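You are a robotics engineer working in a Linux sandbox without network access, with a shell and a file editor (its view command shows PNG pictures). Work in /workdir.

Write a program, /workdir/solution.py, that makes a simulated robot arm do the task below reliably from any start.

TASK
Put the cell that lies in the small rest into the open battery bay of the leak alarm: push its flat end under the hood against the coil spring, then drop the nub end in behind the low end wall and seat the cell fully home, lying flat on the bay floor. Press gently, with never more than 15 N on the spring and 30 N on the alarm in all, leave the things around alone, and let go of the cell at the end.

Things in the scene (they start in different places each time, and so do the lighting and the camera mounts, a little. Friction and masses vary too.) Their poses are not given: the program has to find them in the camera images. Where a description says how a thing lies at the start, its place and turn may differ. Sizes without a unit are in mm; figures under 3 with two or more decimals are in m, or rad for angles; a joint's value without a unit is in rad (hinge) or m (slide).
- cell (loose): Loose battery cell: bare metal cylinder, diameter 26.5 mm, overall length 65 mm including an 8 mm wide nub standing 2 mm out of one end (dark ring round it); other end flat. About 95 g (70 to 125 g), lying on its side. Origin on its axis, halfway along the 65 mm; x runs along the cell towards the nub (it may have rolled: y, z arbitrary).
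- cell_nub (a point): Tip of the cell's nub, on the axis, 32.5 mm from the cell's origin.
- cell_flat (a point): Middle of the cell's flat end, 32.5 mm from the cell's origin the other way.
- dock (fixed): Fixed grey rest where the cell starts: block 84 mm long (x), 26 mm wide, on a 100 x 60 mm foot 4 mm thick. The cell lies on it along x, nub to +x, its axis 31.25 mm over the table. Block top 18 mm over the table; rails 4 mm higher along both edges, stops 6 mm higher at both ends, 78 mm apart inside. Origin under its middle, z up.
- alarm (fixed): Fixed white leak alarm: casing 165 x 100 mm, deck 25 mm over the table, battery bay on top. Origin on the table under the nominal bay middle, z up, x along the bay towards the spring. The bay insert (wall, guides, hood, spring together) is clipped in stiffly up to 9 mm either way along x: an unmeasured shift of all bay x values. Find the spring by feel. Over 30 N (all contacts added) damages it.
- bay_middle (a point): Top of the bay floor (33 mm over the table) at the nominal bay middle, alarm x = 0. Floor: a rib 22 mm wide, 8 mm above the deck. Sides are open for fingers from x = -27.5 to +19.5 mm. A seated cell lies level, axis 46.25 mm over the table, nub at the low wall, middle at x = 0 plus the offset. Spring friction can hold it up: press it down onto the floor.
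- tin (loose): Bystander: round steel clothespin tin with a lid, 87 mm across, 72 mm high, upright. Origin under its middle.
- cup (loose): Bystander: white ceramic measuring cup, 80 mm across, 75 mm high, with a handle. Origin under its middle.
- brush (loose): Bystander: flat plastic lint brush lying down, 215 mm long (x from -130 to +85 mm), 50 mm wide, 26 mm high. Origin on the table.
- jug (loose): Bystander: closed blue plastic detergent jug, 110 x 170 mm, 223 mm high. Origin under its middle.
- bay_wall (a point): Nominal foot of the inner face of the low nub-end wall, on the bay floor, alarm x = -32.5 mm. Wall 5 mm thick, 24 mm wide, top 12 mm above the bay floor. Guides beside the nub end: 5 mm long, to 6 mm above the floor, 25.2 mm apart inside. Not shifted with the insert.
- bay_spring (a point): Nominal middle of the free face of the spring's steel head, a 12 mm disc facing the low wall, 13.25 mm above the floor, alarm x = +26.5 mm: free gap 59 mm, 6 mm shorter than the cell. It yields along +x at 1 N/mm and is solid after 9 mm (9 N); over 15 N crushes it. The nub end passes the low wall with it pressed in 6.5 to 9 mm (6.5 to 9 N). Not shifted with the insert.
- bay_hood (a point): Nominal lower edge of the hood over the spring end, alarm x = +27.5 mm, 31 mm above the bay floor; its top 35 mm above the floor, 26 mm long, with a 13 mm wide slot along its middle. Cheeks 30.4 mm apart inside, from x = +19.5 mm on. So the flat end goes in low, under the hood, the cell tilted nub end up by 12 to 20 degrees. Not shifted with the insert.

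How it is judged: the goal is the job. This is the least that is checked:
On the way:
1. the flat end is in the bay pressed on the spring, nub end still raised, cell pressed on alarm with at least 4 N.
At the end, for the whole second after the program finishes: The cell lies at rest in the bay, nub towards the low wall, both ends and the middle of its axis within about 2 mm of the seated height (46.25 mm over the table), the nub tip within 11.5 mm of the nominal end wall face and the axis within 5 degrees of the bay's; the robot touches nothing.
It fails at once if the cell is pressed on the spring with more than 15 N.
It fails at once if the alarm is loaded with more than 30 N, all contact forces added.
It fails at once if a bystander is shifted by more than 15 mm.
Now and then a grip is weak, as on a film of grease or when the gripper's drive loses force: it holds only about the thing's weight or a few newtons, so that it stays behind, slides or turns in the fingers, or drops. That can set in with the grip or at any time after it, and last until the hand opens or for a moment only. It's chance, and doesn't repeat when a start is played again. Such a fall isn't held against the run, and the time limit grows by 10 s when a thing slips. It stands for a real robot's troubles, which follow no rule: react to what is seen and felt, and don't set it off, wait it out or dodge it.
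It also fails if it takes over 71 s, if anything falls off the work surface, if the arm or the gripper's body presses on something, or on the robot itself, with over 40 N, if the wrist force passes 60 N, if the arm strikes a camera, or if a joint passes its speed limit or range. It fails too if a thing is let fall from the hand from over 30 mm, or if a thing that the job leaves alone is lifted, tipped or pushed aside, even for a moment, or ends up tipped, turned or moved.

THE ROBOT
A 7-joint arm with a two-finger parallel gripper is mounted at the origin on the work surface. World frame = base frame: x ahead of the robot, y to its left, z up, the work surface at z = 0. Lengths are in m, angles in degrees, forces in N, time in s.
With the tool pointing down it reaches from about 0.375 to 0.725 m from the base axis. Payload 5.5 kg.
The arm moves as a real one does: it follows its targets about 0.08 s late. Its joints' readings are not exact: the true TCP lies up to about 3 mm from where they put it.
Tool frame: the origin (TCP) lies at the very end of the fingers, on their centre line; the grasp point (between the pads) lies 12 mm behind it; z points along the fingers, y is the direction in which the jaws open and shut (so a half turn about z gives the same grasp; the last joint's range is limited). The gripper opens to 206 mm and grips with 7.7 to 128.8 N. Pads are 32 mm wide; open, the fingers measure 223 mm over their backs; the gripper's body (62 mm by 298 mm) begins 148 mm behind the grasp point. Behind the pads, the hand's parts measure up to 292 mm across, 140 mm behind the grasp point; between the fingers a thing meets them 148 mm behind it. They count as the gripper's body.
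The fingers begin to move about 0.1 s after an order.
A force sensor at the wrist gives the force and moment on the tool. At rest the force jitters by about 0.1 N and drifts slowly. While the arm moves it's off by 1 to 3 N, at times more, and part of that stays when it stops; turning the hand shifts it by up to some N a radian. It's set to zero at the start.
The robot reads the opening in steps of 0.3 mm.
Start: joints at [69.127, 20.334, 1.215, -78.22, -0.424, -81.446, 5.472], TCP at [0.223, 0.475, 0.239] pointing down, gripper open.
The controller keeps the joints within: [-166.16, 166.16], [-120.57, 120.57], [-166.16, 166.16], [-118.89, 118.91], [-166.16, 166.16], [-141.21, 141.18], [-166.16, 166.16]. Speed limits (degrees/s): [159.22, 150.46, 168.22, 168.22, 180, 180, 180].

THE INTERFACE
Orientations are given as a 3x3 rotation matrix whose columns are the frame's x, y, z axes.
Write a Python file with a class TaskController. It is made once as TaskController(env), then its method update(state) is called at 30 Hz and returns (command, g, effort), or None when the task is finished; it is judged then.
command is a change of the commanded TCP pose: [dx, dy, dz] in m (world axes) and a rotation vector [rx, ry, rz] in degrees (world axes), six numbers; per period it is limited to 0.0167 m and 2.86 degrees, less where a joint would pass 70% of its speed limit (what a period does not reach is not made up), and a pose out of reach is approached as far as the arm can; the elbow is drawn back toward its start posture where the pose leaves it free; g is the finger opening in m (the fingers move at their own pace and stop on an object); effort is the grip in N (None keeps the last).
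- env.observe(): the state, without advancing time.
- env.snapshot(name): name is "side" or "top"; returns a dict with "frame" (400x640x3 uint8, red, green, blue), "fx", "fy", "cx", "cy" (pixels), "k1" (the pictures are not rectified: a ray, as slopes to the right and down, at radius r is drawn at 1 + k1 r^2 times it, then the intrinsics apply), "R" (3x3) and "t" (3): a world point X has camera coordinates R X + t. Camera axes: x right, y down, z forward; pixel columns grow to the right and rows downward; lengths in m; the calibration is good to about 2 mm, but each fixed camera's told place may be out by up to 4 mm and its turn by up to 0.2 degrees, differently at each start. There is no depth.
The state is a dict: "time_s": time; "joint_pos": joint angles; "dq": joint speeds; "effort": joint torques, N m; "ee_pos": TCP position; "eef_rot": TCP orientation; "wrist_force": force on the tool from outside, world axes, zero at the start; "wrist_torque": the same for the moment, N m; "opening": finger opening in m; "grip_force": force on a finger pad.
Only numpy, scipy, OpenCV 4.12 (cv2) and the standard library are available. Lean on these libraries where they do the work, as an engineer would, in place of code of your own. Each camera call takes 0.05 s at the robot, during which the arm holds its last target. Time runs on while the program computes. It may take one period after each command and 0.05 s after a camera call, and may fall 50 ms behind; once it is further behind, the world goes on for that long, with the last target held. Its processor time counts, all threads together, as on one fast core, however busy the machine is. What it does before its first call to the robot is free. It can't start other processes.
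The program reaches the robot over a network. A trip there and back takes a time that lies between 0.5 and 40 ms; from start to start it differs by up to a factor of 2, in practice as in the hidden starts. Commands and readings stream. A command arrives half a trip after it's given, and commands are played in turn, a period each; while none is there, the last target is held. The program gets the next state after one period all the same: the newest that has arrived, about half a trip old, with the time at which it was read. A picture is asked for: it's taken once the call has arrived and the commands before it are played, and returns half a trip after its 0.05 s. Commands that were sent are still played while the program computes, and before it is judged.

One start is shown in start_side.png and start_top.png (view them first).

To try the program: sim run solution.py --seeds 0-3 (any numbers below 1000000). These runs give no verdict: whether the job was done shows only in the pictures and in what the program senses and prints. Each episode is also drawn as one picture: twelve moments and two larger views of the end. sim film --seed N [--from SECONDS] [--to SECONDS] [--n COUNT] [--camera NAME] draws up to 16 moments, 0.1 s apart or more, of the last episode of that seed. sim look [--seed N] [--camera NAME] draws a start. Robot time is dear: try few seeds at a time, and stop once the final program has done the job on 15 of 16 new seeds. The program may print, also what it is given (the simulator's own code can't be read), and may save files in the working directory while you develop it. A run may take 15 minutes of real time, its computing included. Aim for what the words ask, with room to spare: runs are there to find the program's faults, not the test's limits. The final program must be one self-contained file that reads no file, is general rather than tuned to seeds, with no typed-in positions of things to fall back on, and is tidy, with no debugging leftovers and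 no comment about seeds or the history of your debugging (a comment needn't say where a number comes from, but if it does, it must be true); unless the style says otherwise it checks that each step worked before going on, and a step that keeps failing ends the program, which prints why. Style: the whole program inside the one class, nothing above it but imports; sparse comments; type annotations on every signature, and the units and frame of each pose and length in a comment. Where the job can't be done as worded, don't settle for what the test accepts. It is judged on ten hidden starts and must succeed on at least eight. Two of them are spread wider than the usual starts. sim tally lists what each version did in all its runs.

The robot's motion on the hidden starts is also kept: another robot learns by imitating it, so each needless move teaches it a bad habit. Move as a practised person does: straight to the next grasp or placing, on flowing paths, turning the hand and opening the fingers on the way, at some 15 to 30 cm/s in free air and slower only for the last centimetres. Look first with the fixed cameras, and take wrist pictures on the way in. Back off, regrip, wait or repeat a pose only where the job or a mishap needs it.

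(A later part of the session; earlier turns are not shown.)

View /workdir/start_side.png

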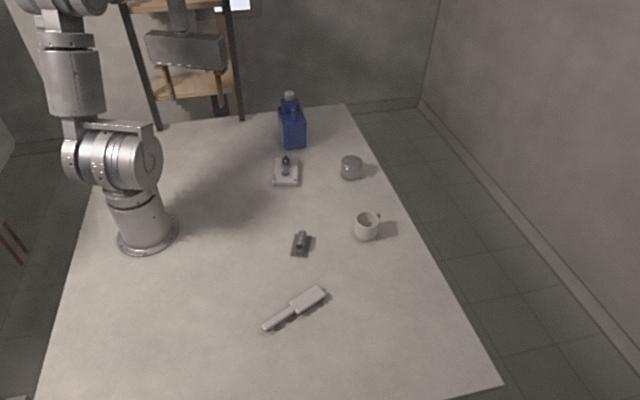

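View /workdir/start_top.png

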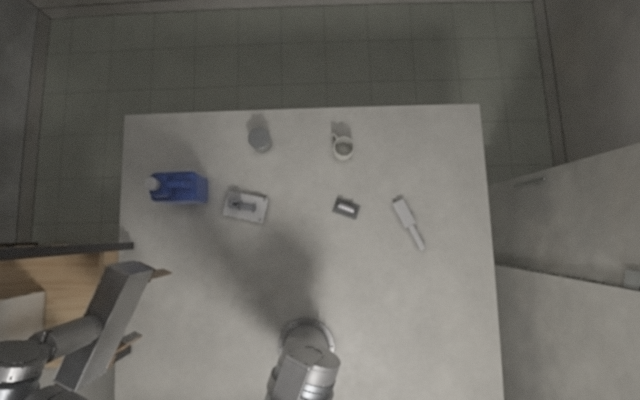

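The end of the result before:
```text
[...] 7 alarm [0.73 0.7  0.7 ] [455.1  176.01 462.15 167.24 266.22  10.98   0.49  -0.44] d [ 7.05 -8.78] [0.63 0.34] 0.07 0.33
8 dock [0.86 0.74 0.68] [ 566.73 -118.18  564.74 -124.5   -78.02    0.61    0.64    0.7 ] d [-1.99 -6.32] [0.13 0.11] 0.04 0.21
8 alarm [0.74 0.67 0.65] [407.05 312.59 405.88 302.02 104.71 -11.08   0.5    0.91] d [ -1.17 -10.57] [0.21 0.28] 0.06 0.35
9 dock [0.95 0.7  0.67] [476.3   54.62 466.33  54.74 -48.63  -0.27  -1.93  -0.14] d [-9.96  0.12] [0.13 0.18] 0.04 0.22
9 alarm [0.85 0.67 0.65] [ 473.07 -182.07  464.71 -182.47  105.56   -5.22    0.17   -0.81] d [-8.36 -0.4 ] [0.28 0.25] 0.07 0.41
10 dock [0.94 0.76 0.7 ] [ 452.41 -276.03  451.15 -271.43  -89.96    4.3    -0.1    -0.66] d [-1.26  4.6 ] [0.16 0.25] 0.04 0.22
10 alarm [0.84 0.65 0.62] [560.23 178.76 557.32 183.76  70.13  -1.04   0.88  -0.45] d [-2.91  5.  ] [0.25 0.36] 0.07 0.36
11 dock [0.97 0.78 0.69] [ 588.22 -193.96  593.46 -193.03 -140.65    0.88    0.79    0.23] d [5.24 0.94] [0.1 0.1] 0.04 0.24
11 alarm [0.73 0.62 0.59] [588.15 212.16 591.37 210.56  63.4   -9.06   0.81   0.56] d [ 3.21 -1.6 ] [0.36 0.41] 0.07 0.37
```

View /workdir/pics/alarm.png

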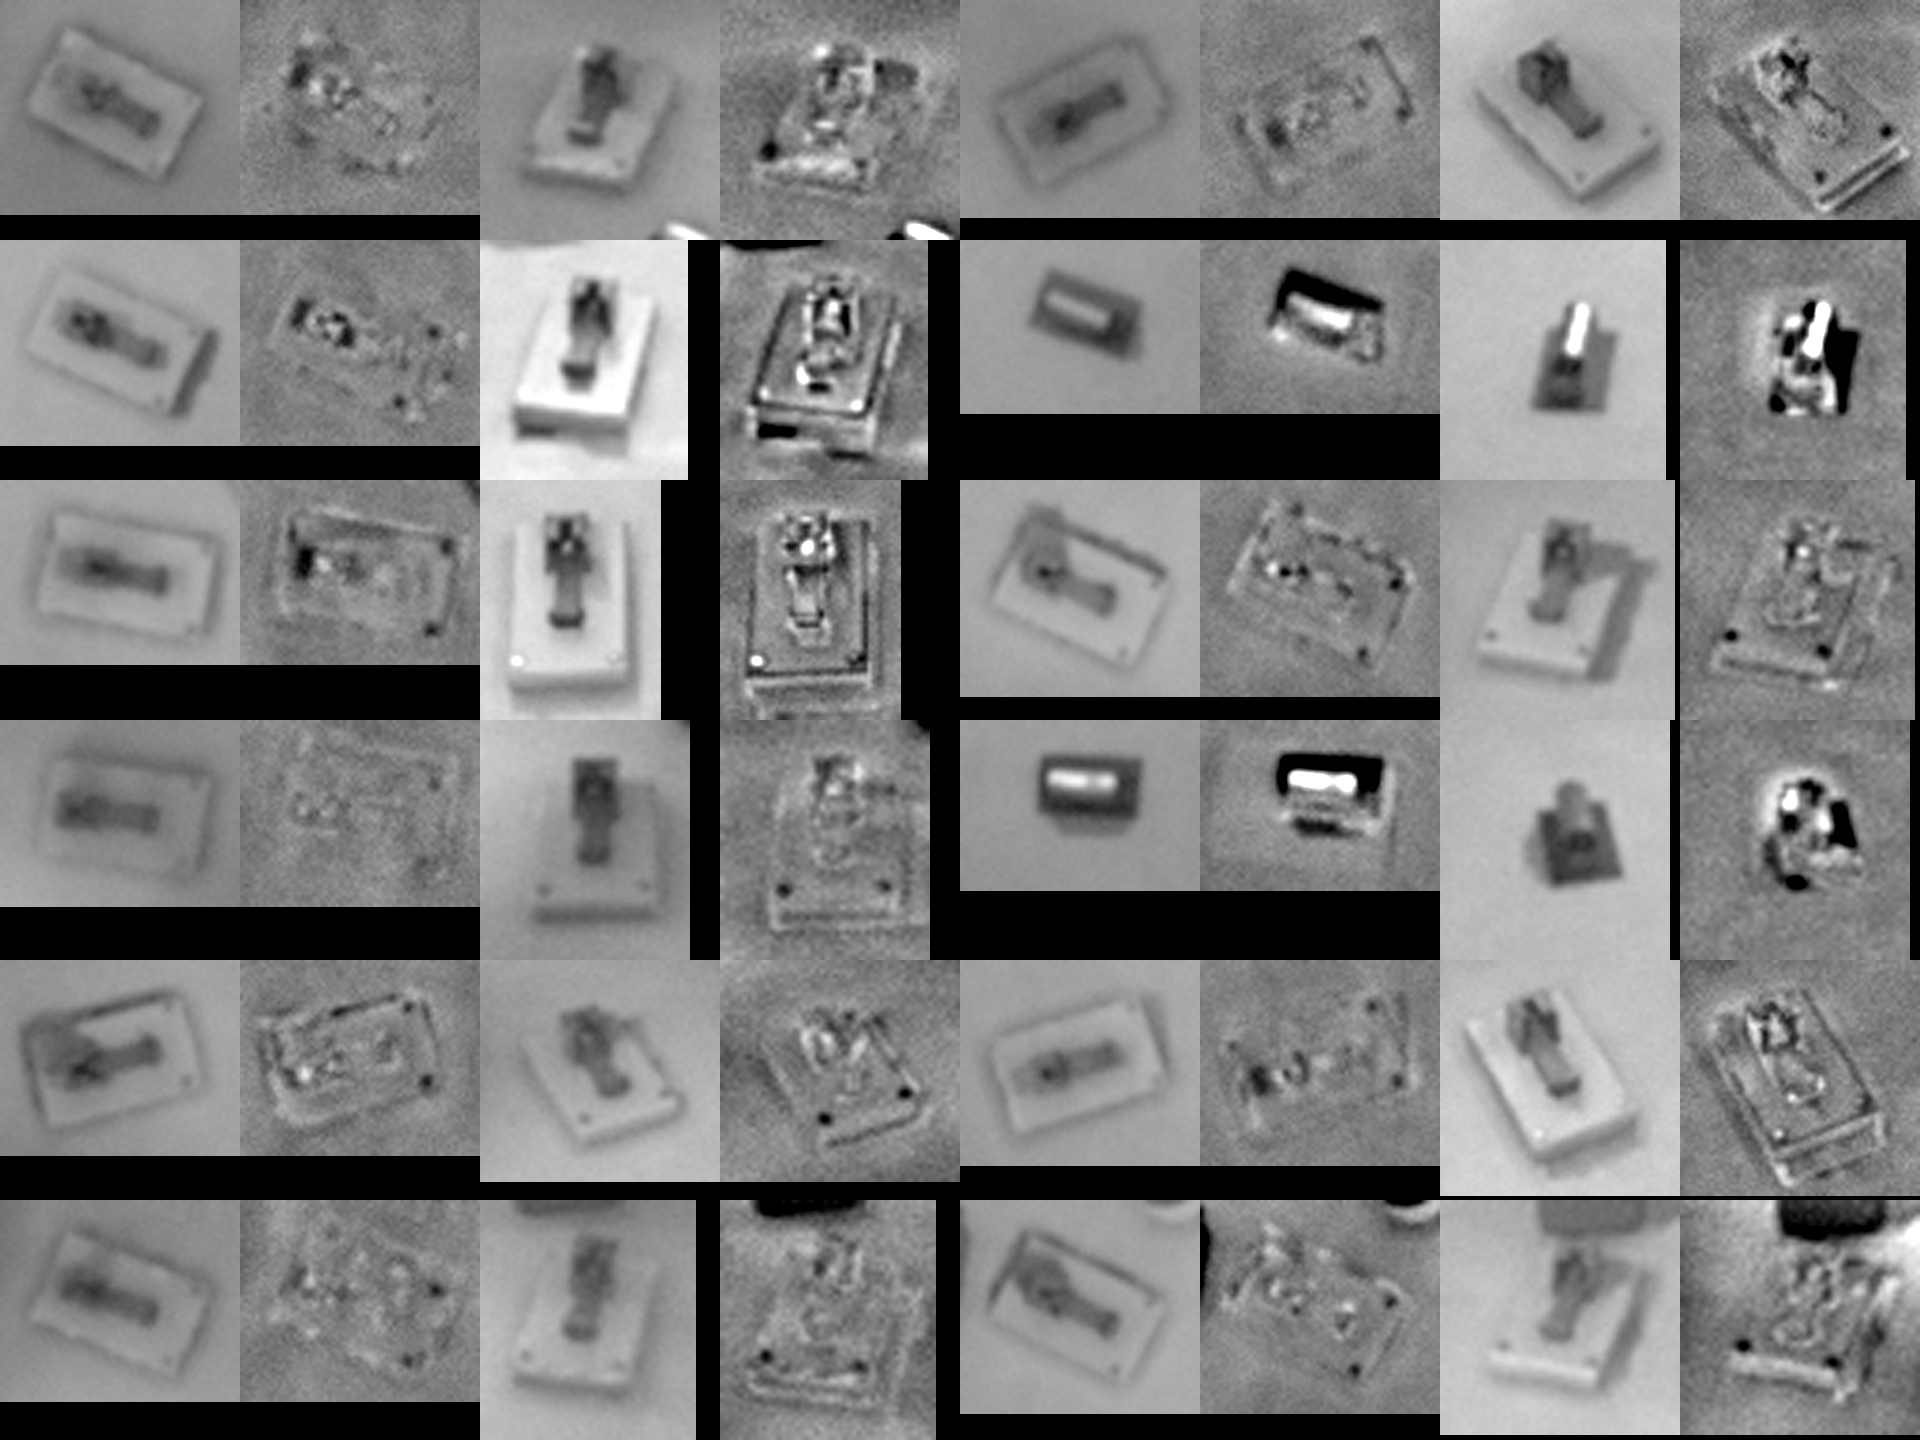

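```bash
cd /workdir; sed -i 's/^def detect(cam,kind):/def detect(cam,kind,skip=None):/; s/^    out=\[\]$/    out=[]\n    if skip is not None: best[np.linalg.norm(X[...,:2]-skip,axis=2)<.08]=-1/; s/c=detect(cams\[0\],kind);/c=detect(cams[0],kind,res[k,"dock"][:2]*1e-3 if kind=="alarm" else None);/' dev/vis.py; export OMP_NUM_THREADS=1 OPENBLAS_NUM_THREADS=1; python3 dev/vis.py | grep -E '^(3|7) '
cat > dev/avg.py <<'E'
from vis import *
res=pickle.load(open('dev/res.pkl','rb'))
a,b=np.meshgrid(np.arange(-110,110,.25),np.arange(-70,70,.25))
out=[]
for cam in(0,1):
  row=[]
  for z,sh in((25,0),(68,1)):
    acc=0
    for k in range(12):
        c=load(k)[cam]; q=res[k,'alarm']
        X=np.dstack([a+q[5]*sh,b,a*0+z])*1e-3@rz(np.radians(q[4])).T+np.r_[q[2*cam:2*cam+2]*1e-3,0]
        uv=project(c,X).astype(np.float32); im=cv2.remap(c['frame'].astype(np.float32),uv[...,0],uv[...,1],cv2.INTER_CUBIC)
        acc=acc+im/np.median(im,(0,1))/12
    acc=np.clip(acc*300-100,0,255).astype(np.uint8)
    for x in range(-100,101,10): cv2.line(acc,((x+110)*4,0),((x+110)*4,20 if x%50 else 50),(255,0,0))
    for x in range(-60,61,10): cv2.line(acc,(0,(x+70)*4),(20 if x%50 else 50,(x+70)*4),(255,0,0))
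    row.append(acc)
  out.append(np.hstack(row))
cv2.imwrite('pics/avg.png',np.vstack(out)[...,::-1])
E
python3 dev/avg.py; sim film --seed 3 --n 1; sim film --seed 3 --camera foo; sim look --seed 3 --camera foo
```

View /workdir/pics/avg.png

```text
3 dock [0.92 0.79 0.65] [ 521.41   88.11  521.51   82.01 -109.01   -2.58   -0.59   -0.68] d [ 0.11 -6.1 ] [0.1  0.11] 0.04 0.2
3 alarm [0.68 0.66 0.66] [ 543.9  -226.7   544.18 -228.11   94.43   -8.57   -0.55   -0.76] d [ 0.29 -1.41] [0.25 0.22] 0.07 0.44
7 dock [0.82 0.77 0.75] [474.77 158.1  472.7  159.8  -91.8    0.73  -0.9   -0.09] d [-2.07  1.7 ] [0.14 0.1 ] 0.04 0.2
7 alarm [0.7  0.7  0.61] [ 592.69 -208.21  591.38 -205.65   74.46  -10.32   -0.7    -0.25] d [-1.31  2.56] [0.28 0.26] 0.07 0.37
picture: /workdir/pics/part_0_3.png
refused: cameras: side, top
refused: cameras: side, top
```

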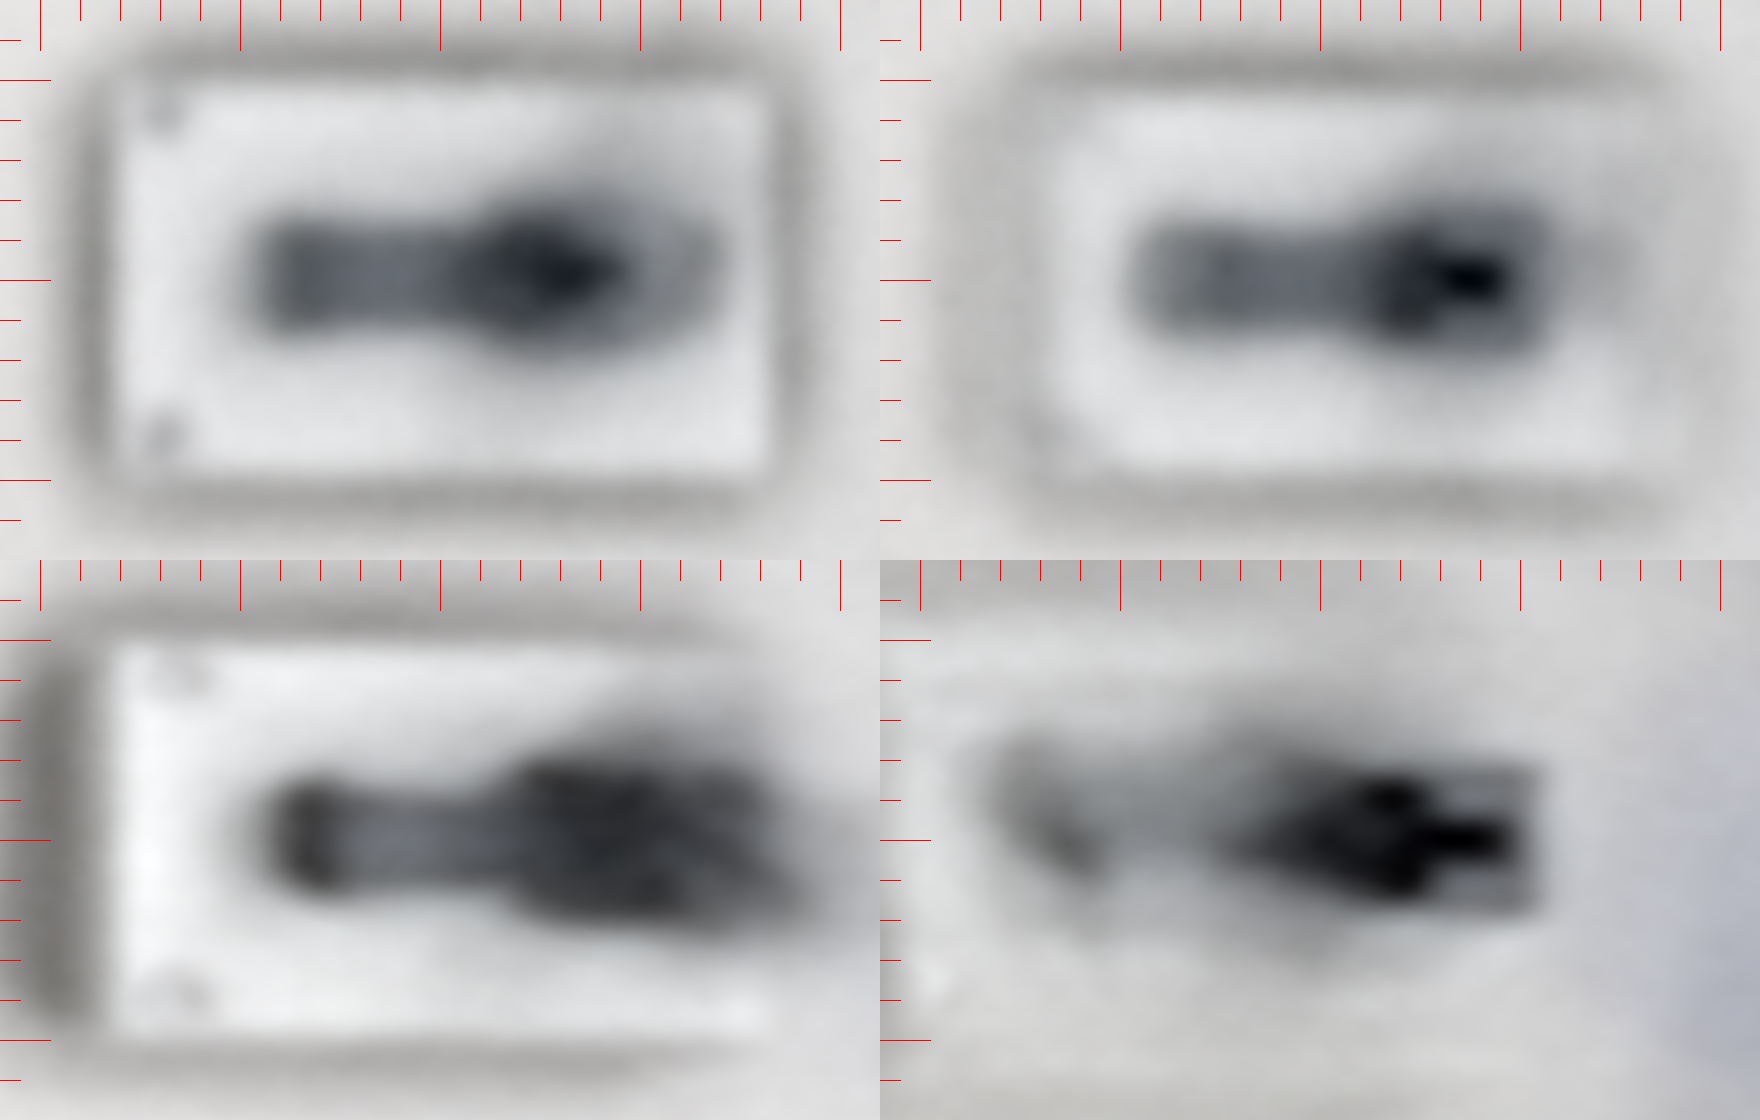

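```bash
cd /workdir; mkdir -p logs; cat > dev/probe2.py <<'E'
import sys; sys.path.insert(0,'/workdir/dev')
from vis import *
import os
def ry(a): return Rot.from_euler('y',a,degrees=True).as_matrix()
class TaskController:
    def __init__(s, env):
        s.env=env; s.log=[]; s.snaps=[]; s.g=.206; s.e=30; s.job=s.run(); s.tag=''
    def snap(s):
        st=s.env.observe(); c=[s.env.snapshot(n) for n in('top','side')]; s.snaps.append((s.tag,st,c)); return c
    def update(s,st):
        s.s=st
        try: p,R=next(s.job)
        except StopIteration:
            pickle.dump((s.log,s.snaps,s.fits),open(f'/workdir/logs/p{int(s.fits[0][0])}.pkl','wb')); return None
        s.log.append((s.tag,st,p,R))
        c=np.r_[p-s.p,Rot.from_matrix(R@s.R.T).as_rotvec(degrees=True)]; s.p,s.R=p,R
        return c,s.g,s.e
    def move(s,p,R,T,polar=False):
        p0,R0=s.p,s.R; w=Rot.from_matrix(R@R0.T).as_rotvec(); n=int(T*30)
        for i in range(1,n+1):
            u=(1-np.cos(np.pi*i/n))/2; x=p0+(p-p0)*u
            if polar: x[:2]*=((1-u)*np.hypot(*p0[:2])+u*np.hypot(*p[:2]))/np.hypot(*x[:2])
            yield x,Rot.from_rotvec(w*u).as_matrix()@R0
    def hold(s,T):
        for i in range(int(T*30)): yield s.p,s.R
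    def run(s):
        s.p,s.R=s.s['ee_pos'],s.s['eef_rot']
        c=s.snap(); d=detect(c[0],'dock')[0]; qd,_=fit(c,dock,d[1],d[2]-np.pi); d=detect(c[0],'alarm',d[1])[0]; qa,_=fit(c,alarm,d[1],d[2])
        s.fits=(qd,qa); print(qd,qa)
        D=np.r_[(qd[:2]+qd[2:4])/2e3,.03125]; A=np.r_[(qa[:2]+qa[2:4])/2e3,.04625]
        Rd=rz(np.radians(qd[4]+180)); Ra=rz(np.radians(qa[4])); H=ry(-12)@np.diag([1,-1,-1.])
        off=np.array([-.005,0,0])+H[:,2]*.008
        g=D+Rd@(off-[qd[5]*1e-3,0,0]); s.g=.05; s.tag='go'
        yield from s.move(g+[0,0,.12],Rd@H,3,True); yield from s.hold(.3); s.tag='high'; s.snap()
        yield from s.move(g+[0,0,.03],Rd@H,.8); yield from s.hold(.3); s.tag='over'; s.snap()
        yield from s.move(g,Rd@H,.6); yield from s.hold(.3); s.tag='at'; s.snap()
        s.g=.015; s.tag='close'; yield from s.hold(1); s.snap(); s.tag='lift'
        yield from s.move(g+[0,0,.09],Rd@H,.8); yield from s.hold(.4); s.snap(); s.tag='carry'
        R=Ra@ry(18); a=A+Ra@[qa[5]*1e-3-.025,0,.035]+R@off
        yield from s.move(a+[0,0,.04],R@H,2,True); yield from s.move(a,R@H,.6); yield from s.hold(.5); s.tag='hover'; s.snap()
        s.tag='slow'; yield from s.move(a+Ra[:,0]*.012,R@H,1.5); yield from s.hold(.5)
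        s.tag='turn'; yield from s.move(s.p,Ra@H,1.2); yield from s.hold(.5); s.snap()
E
sim run dev/probe2.py --seeds 1-2; ls logs pics
```

```text
seed 1: ran (16.97 s, 0.42 s of it while the program computed)
  peaks (forces smoothed over 0.04 s; joint_speed as a share of its limit): {'wrist_N': 8.81, 'joint_speed': 0.28}
  printed:
    [ 632.99545187   92.42365954  636.39962157   80.80498855 -107.52896487
       -3.44900435    0.71254854   -0.70507971] [ 5.01857496e+02 -2.60541357e+02  5.02155116e+02 -2.69503054e+02
      1.15928799e+02 -3.09307493e+00 -3.70291564e-01  5.12574882e-01]
seed 2: ran (16.89 s, 0.31 s of it while the program computed)
  peaks (forces smoothed over 0.04 s; joint_speed as a share of its limit): {'wrist_N': 20.98, 'joint_speed': 0.35}
  printed:
    [ 5.29088211e+02 -1.37092069e+02  5.27644540e+02 -1.35873552e+02
     -1.16886770e+02  2.23154235e+00 -2.93847017e-01 -8.78887357e-01] [ 6.03473108e+02  1.36006285e+02  6.01448617e+02  1.39525538e+02
      6.71644056e+01 -7.74962613e+00 -7.47745126e-02 -6.51289523e-01]
seed 1 drawn, picture: /workdir/pics/film_14_1.png
seed 2 drawn, picture: /workdir/pics/film_14_2.png
2 run
logs:
p529.pkl
p632.pkl

pics:
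A.png
D.png
alarm.png
all.png
avg.png
dock.png
film_14_1.png
film_14_2.png
look_1.png
part_0_3.png
```

View /workdir/pics/film_14_1.png

```bash
cd /workdir; cat > dev/look2.py <<'E'
from vis import *
rows=[]
for f in('p632','p529'):
    log,snaps,fits=pickle.load(open(f'logs/{f}.pkl','rb'))
    for cam in(1,0):
        r=[]
        for tag,st,c in [snaps[i] for i in(1,2,3,4,6,7)]:
            u=project(c[cam],st['ee_pos']+[0,0,.06])
            r.append(cv2.resize(cv2.getRectSubPix(c[cam]['frame'],(100,100),tuple(np.round(u)+.5)),(330,330),interpolation=cv2.INTER_CUBIC))
        rows.append(np.hstack(r))
cv2.imwrite('pics/hand.png',np.vstack(rows)[...,::-1])
E
python3 dev/look2.py; python3 -c "import matplotlib; print(matplotlib.__version__)"
```

View /workdir/pics/hand.png

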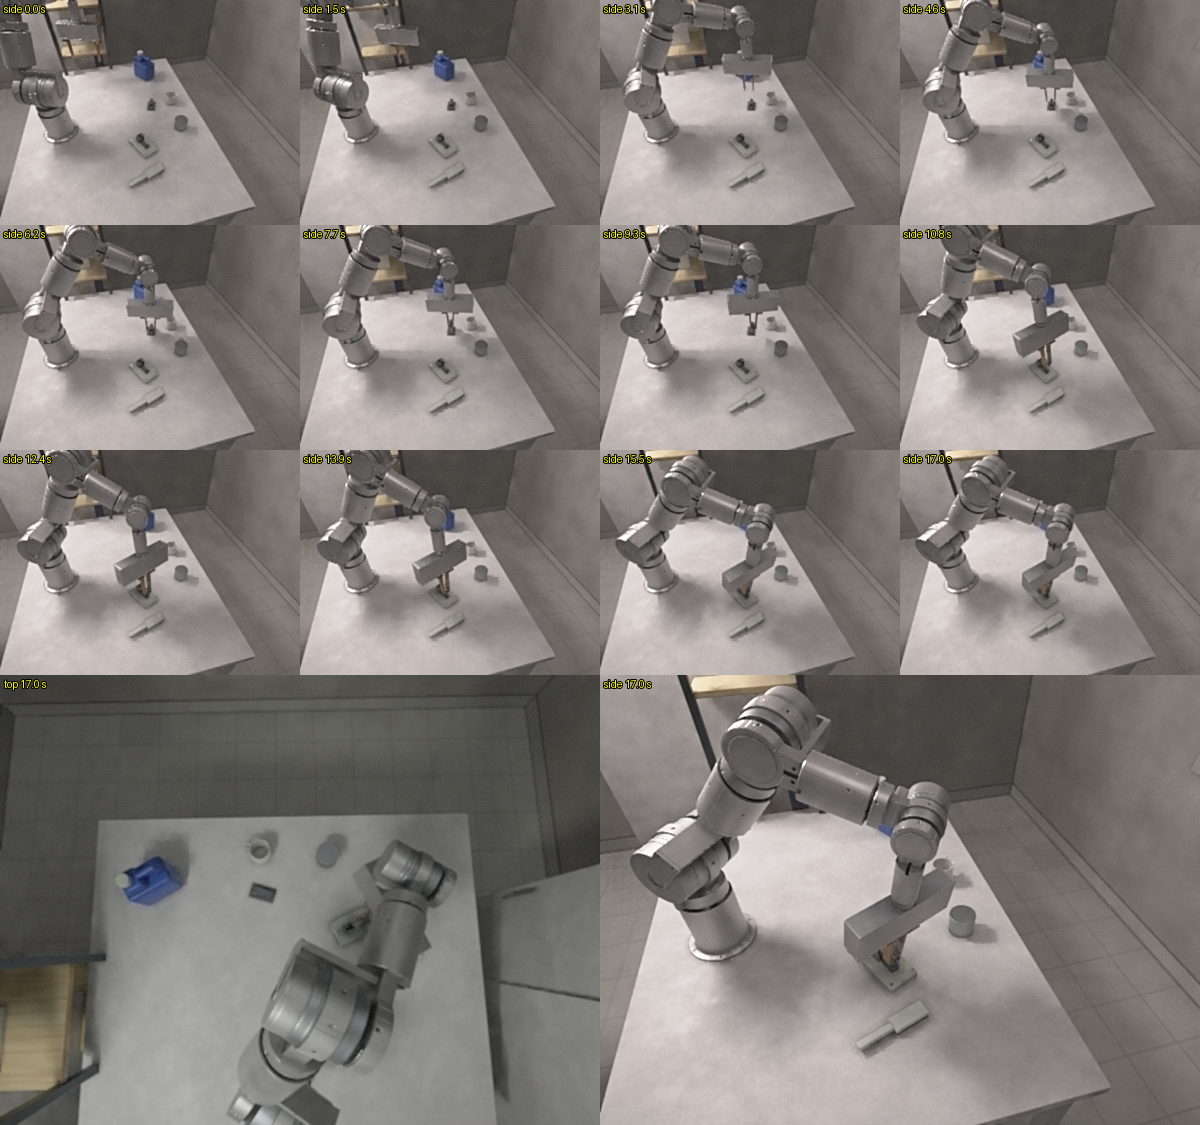

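```text
Traceback (most recent call last):
  File "<string>", line 1, in <module>
    import matplotlib; print(matplotlib.__version__)
    ^^^^^^^^^^^^^^^^^
ModuleNotFoundError: No module named 'matplotlib'
```

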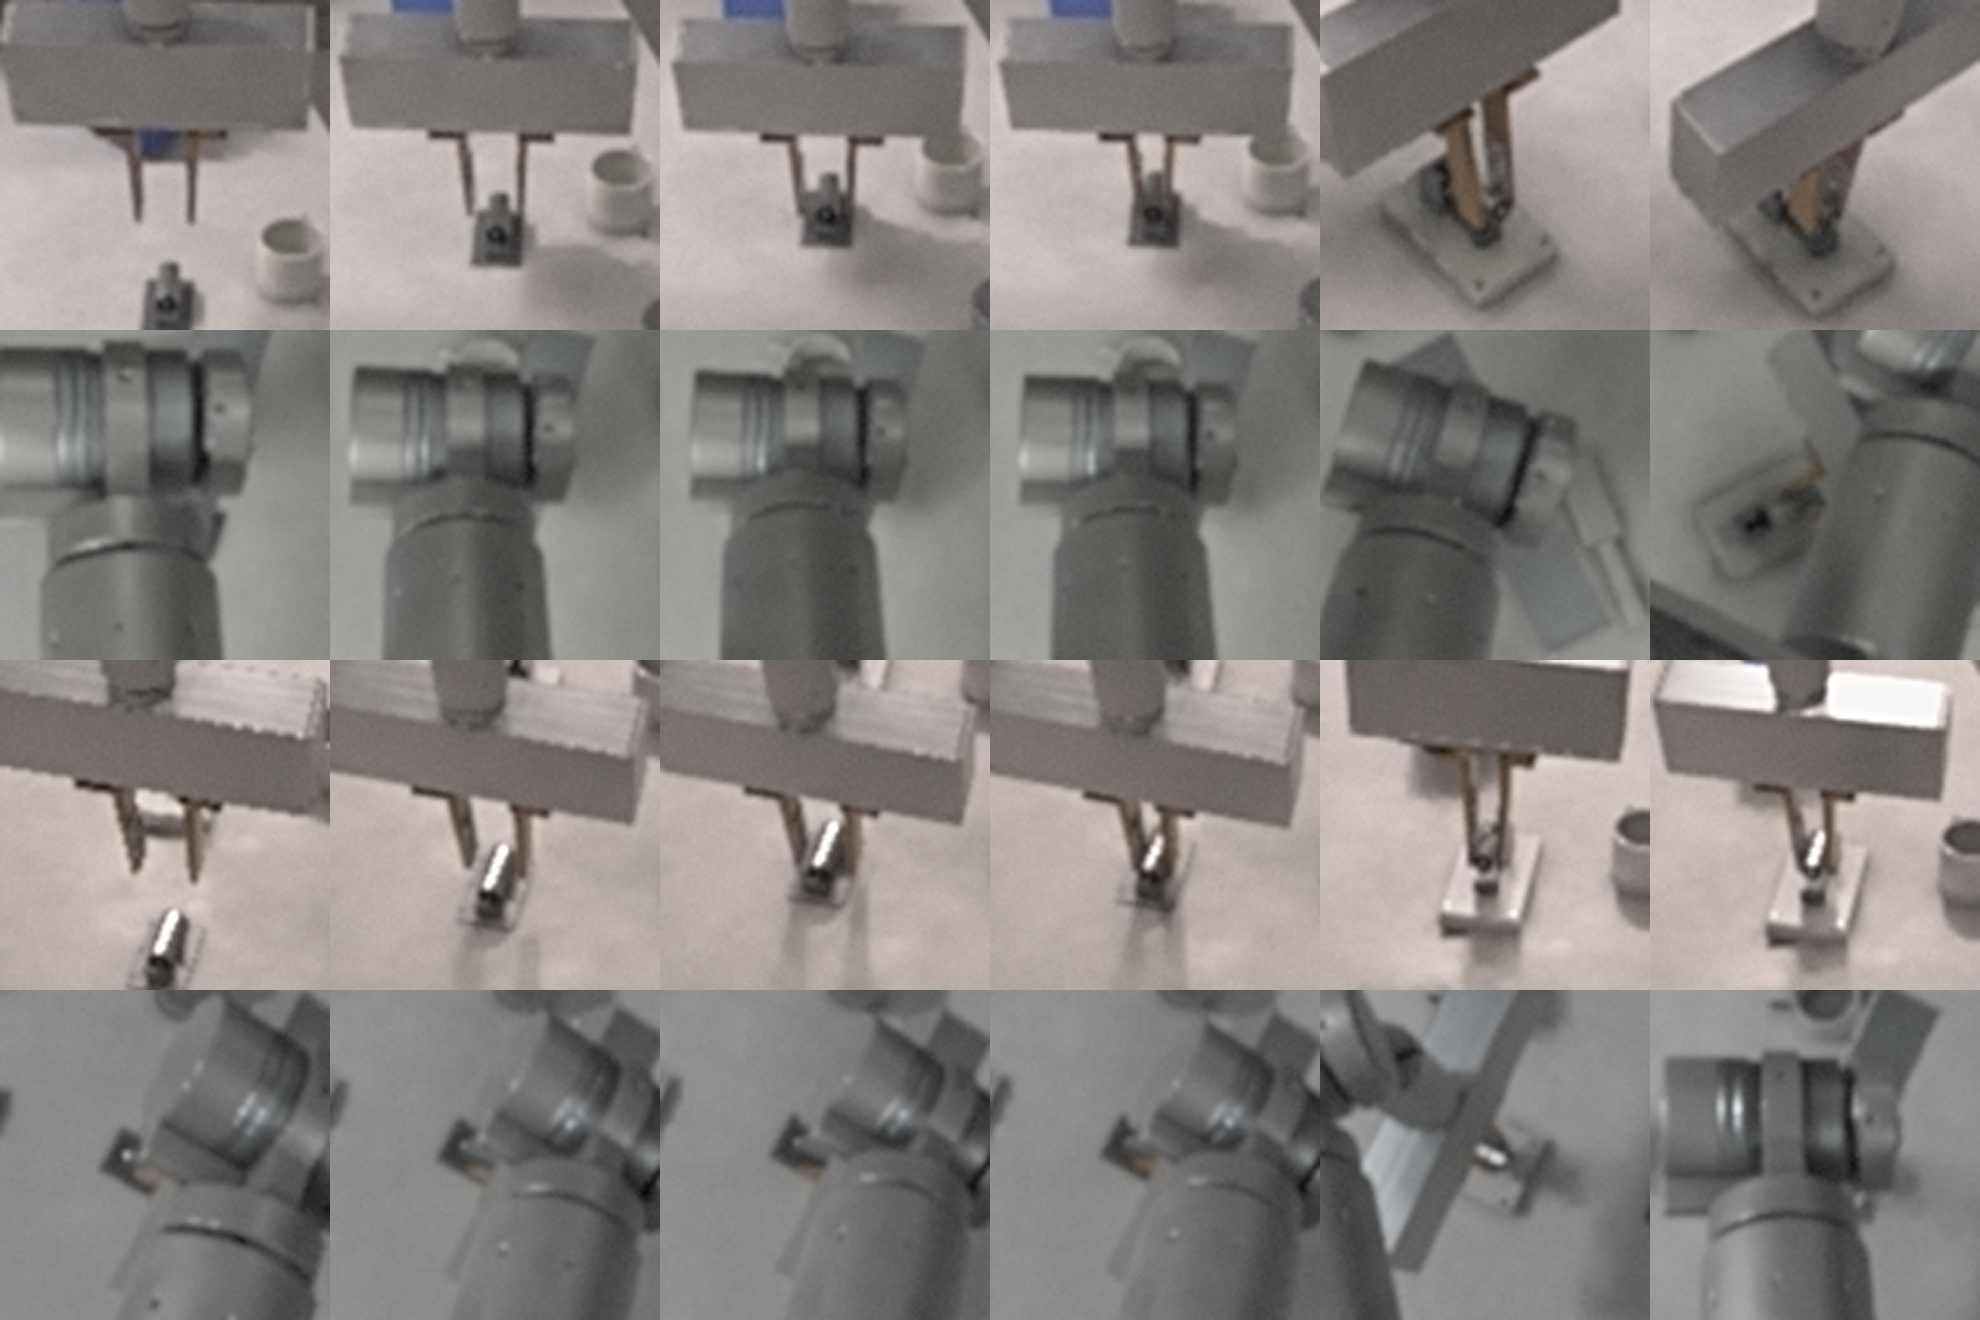

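```bash
cd /workdir; cat > dev/plot.py <<'E'
import numpy as np,cv2
def plot(t,series,tags=None,W=1800,H=210):
    out=[]
    for name,Y in series:
        Y=np.array(Y,float).reshape(len(t),-1); im=np.full((H,W,3),255,np.uint8); lo,hi=np.nanmin(Y),np.nanmax(Y); hi+=1e-9
        X=(t-t[0])/(t[-1]-t[0])*(W-60)+55; f=lambda y:H-8-(y-lo)/(hi-lo)*(H-28)
        st=10**np.floor(np.log10((hi-lo)/1.5)); st*=1 if (hi-lo)/st<8 else 2
        for y in np.arange(np.ceil(lo/st)*st,hi,st): cv2.line(im,(50,int(f(y))),(W,int(f(y))),(215,)*3); cv2.putText(im,f'{y:.3g}',(0,int(f(y))+4),0,.42,(0,0,0))
        for s in range(int(t[0])+1,int(t[-1])+1): x=int(np.interp(s,t,X)); cv2.line(im,(x,0),(x,H),(230,)*3); cv2.putText(im,str(s),(x,H-2),0,.4,(0,0,0))
        if tags:
            for i in range(1,len(t)):
                if tags[i]!=tags[i-1]: cv2.line(im,(int(X[i]),0),(int(X[i]),H),(200,150,200)); cv2.putText(im,tags[i],(int(X[i]),24+12*(i%2)),0,.4,(120,0,120))
        for k in range(Y.shape[1]): cv2.polylines(im,[np.c_[X,f(Y[:,k])].astype(np.int32)],False,[(0,0,220),(0,150,0),(220,0,0),(0,0,0)][k%4],1,cv2.LINE_AA)
        cv2.putText(im,name,(60,12),0,.5,(0,0,0)); out.append(im)
    return np.vstack(out)
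E
cat > dev/l2.py <<'E'
from vis import *
from plot import plot
o=[]
for f in('p632','p529'):
    log,snaps,fits=pickle.load(open(f'logs/{f}.pkl','rb')); log=log[1:]
    g=lambda k:np.array([l[1][k] for l in log]); t=g('time_s')
    o.append(plot(t,[('F',np.clip(g('wrist_force'),-6,6)),('T',np.clip(g('wrist_torque'),-.5,.5)),('err mm',np.clip((g('ee_pos')-[l[2] for l in log])*1e3,-3,3)),('open,grip',np.c_[np.minimum(g('opening')*1e3,60),g('grip_force')])],[l[0] for l in log]))
    print([ (s[0],np.round(s[1]['opening'],4),np.round(s[1]['joint_pos'][6])) for s in snaps])
cv2.imwrite('pics/plot.png',np.vstack(o))
E
python3 dev/l2.py
```

View /workdir/pics/plot.png

```text
[('', np.float64(0.2055), np.float64(5.0)), ('high', np.float64(0.0499), np.float64(-71.0)), ('over', np.float64(0.0499), np.float64(-73.0)), ('at', np.float64(0.0499), np.float64(-74.0)), ('close', np.float64(0.026), np.float64(-73.0)), ('lift', np.float64(0.026), np.float64(-71.0)), ('hover', np.float64(0.026), np.float64(-135.0)), ('turn', np.float64(0.026), np.float64(-143.0))]
[('', np.float64(0.2055), np.float64(5.0)), ('high', np.float64(0.0499), np.float64(-90.0)), ('over', np.float64(0.0499), np.float64(-93.0)), ('at', np.float64(0.0499), np.float64(-93.0)), ('close', np.float64(0.026), np.float64(-93.0)), ('lift', np.float64(0.026), np.float64(-89.0)), ('hover', np.float64(0.026), np.float64(-46.0)), ('turn', np.float64(0.026), np.float64(-64.0))]
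```

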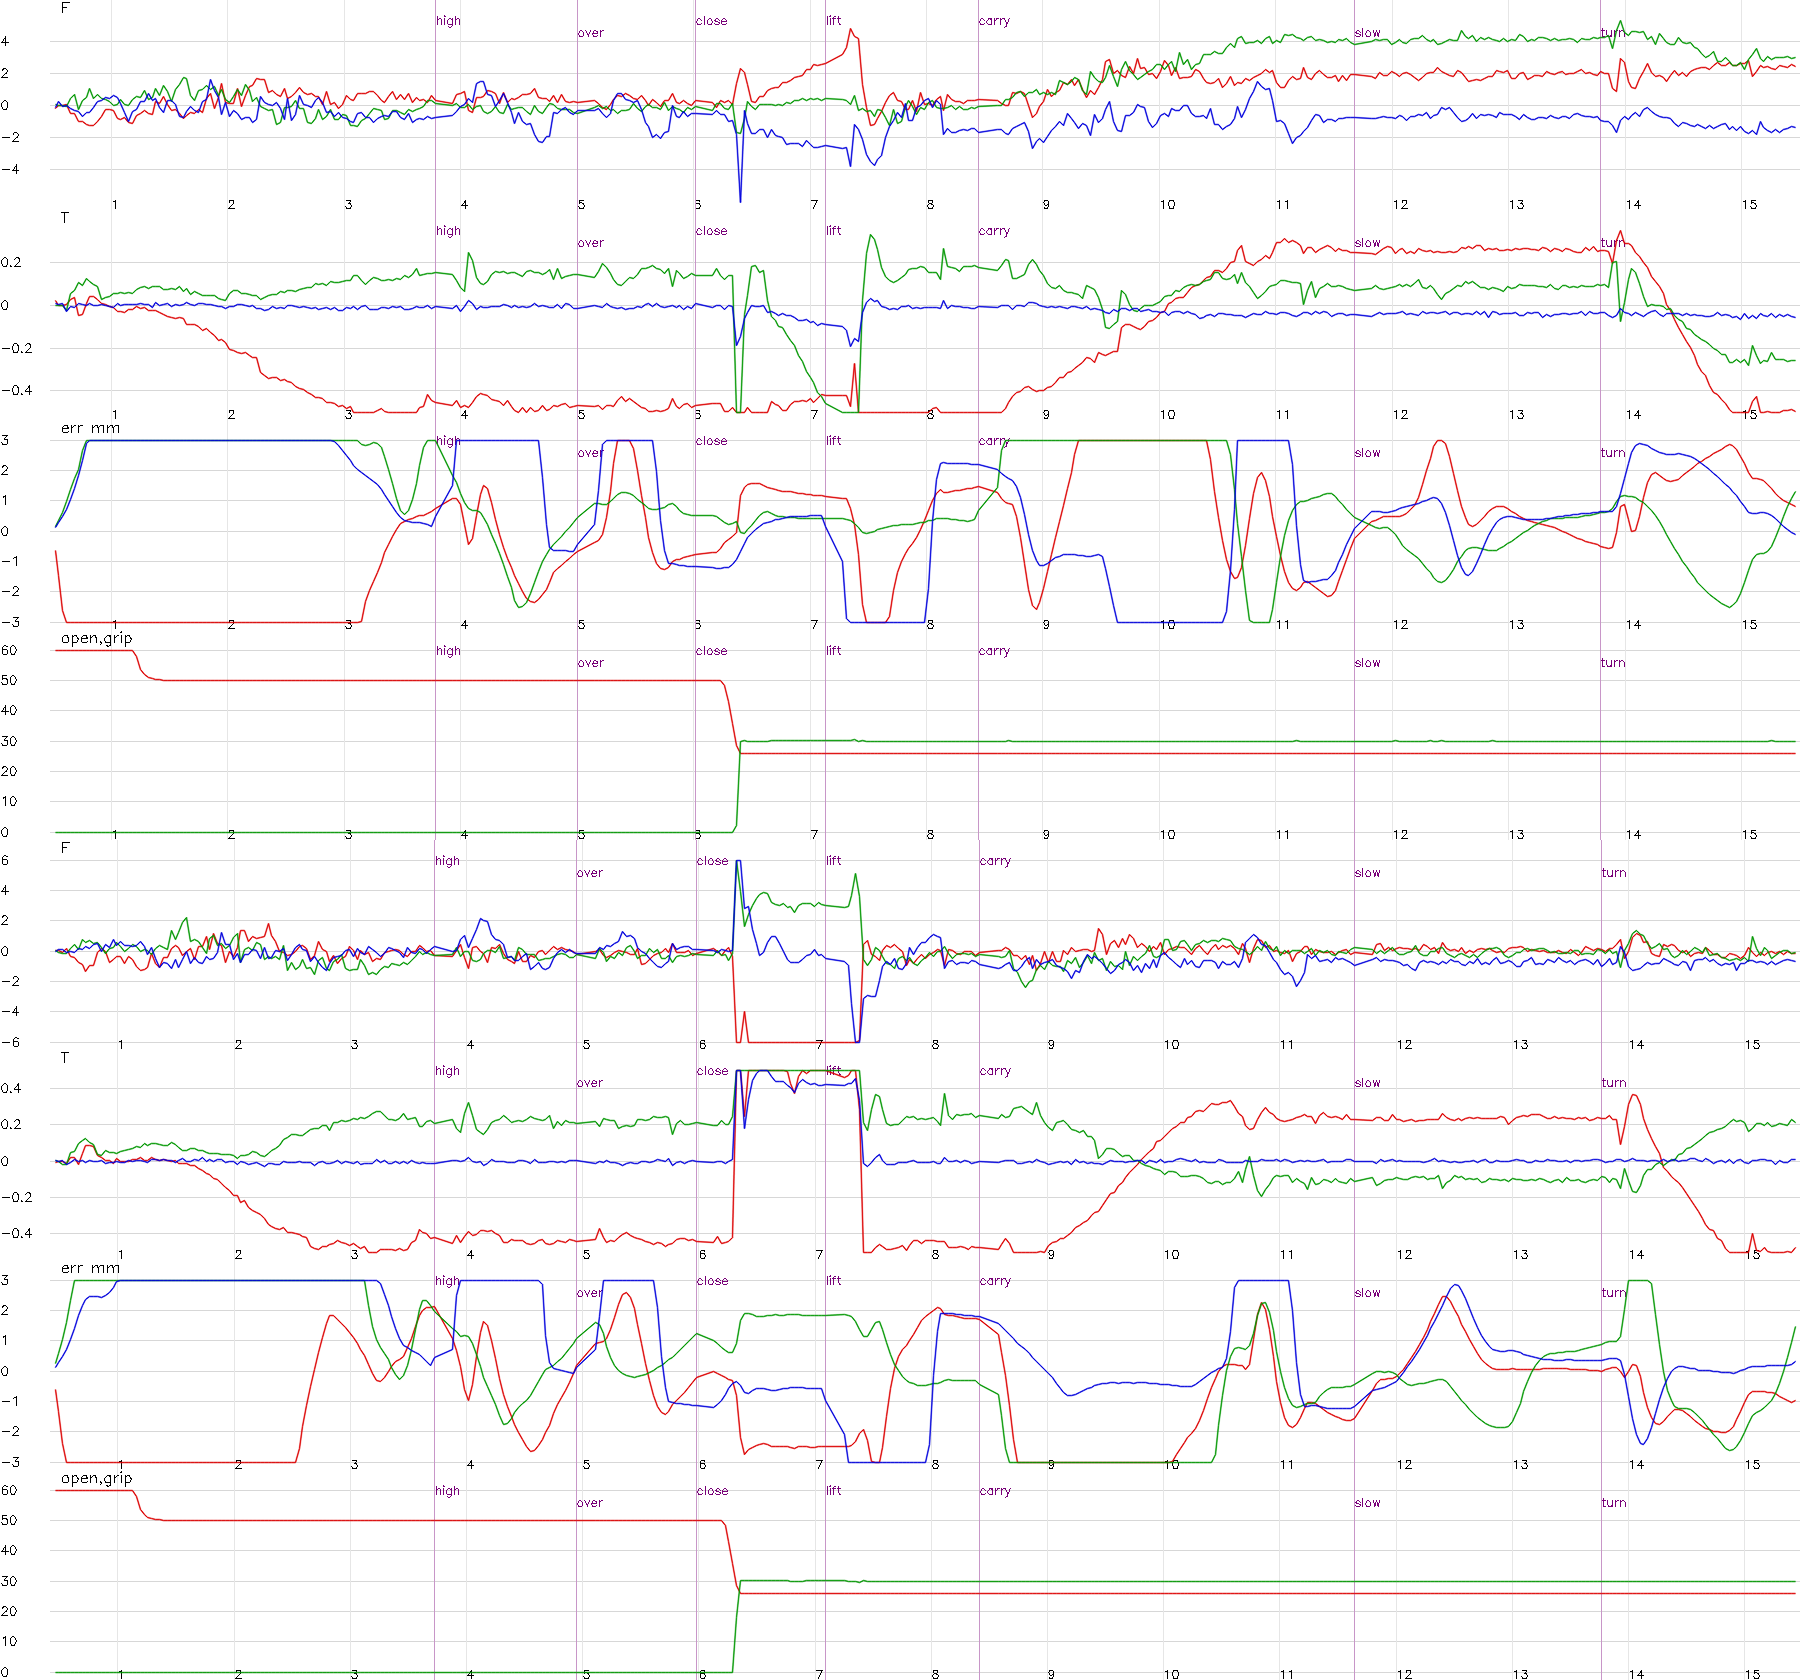

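```bash
cd /workdir; cat > dev/l3.py <<'E'
from vis import *
from plot import plot
o=[]
for f in('p632',):
    log,snaps,fits=pickle.load(open(f'logs/{f}.pkl','rb')); log=[l for l in log if l[1]['time_s']>10.9]
    g=lambda k:np.array([l[1][k] for l in log]); t=g('time_s')
    er=np.array([Rot.from_matrix(l[1]['eef_rot']@l[3].T).as_rotvec(degrees=True) for l in log])
    q=g('joint_pos'); e=g('effort')
    o.append(plot(t,[('err mm',np.clip((g('ee_pos')-[l[2] for l in log])*1e3,-5,5)),('rot',np.clip(er,-1,1)),('dq1-4',np.clip(g('dq')[:,:4],-4,4)),('dq5-7',np.clip(g('dq')[:,4:],-4,4)),('q1-4',np.clip(q[:,:4]-q[25,:4],-2,2)),('q5-7',np.clip(q[:,4:]-q[25,4:],-2,2)),('e1-4',np.clip(e[:,:4]-e[25,:4],-15,15)),('e5-7',e[:,4:]-e[25,4:])],[l[0] for l in log]))
    print(np.diff(t).round(3)[:30])
cv2.imwrite('pics/plot.png',np.vstack(o))
E
python3 dev/l3.py
```

View /workdir/pics/plot.png

```text
[0.033 0.033 0.033 0.033 0.033 0.033 0.033 0.033 0.033 0.033 0.033 0.033
 0.033 0.033 0.033 0.033 0.033 0.033 0.033 0.033 0.033 0.033 0.033 0.15
 0.033 0.033 0.033 0.033 0.033 0.033]
```

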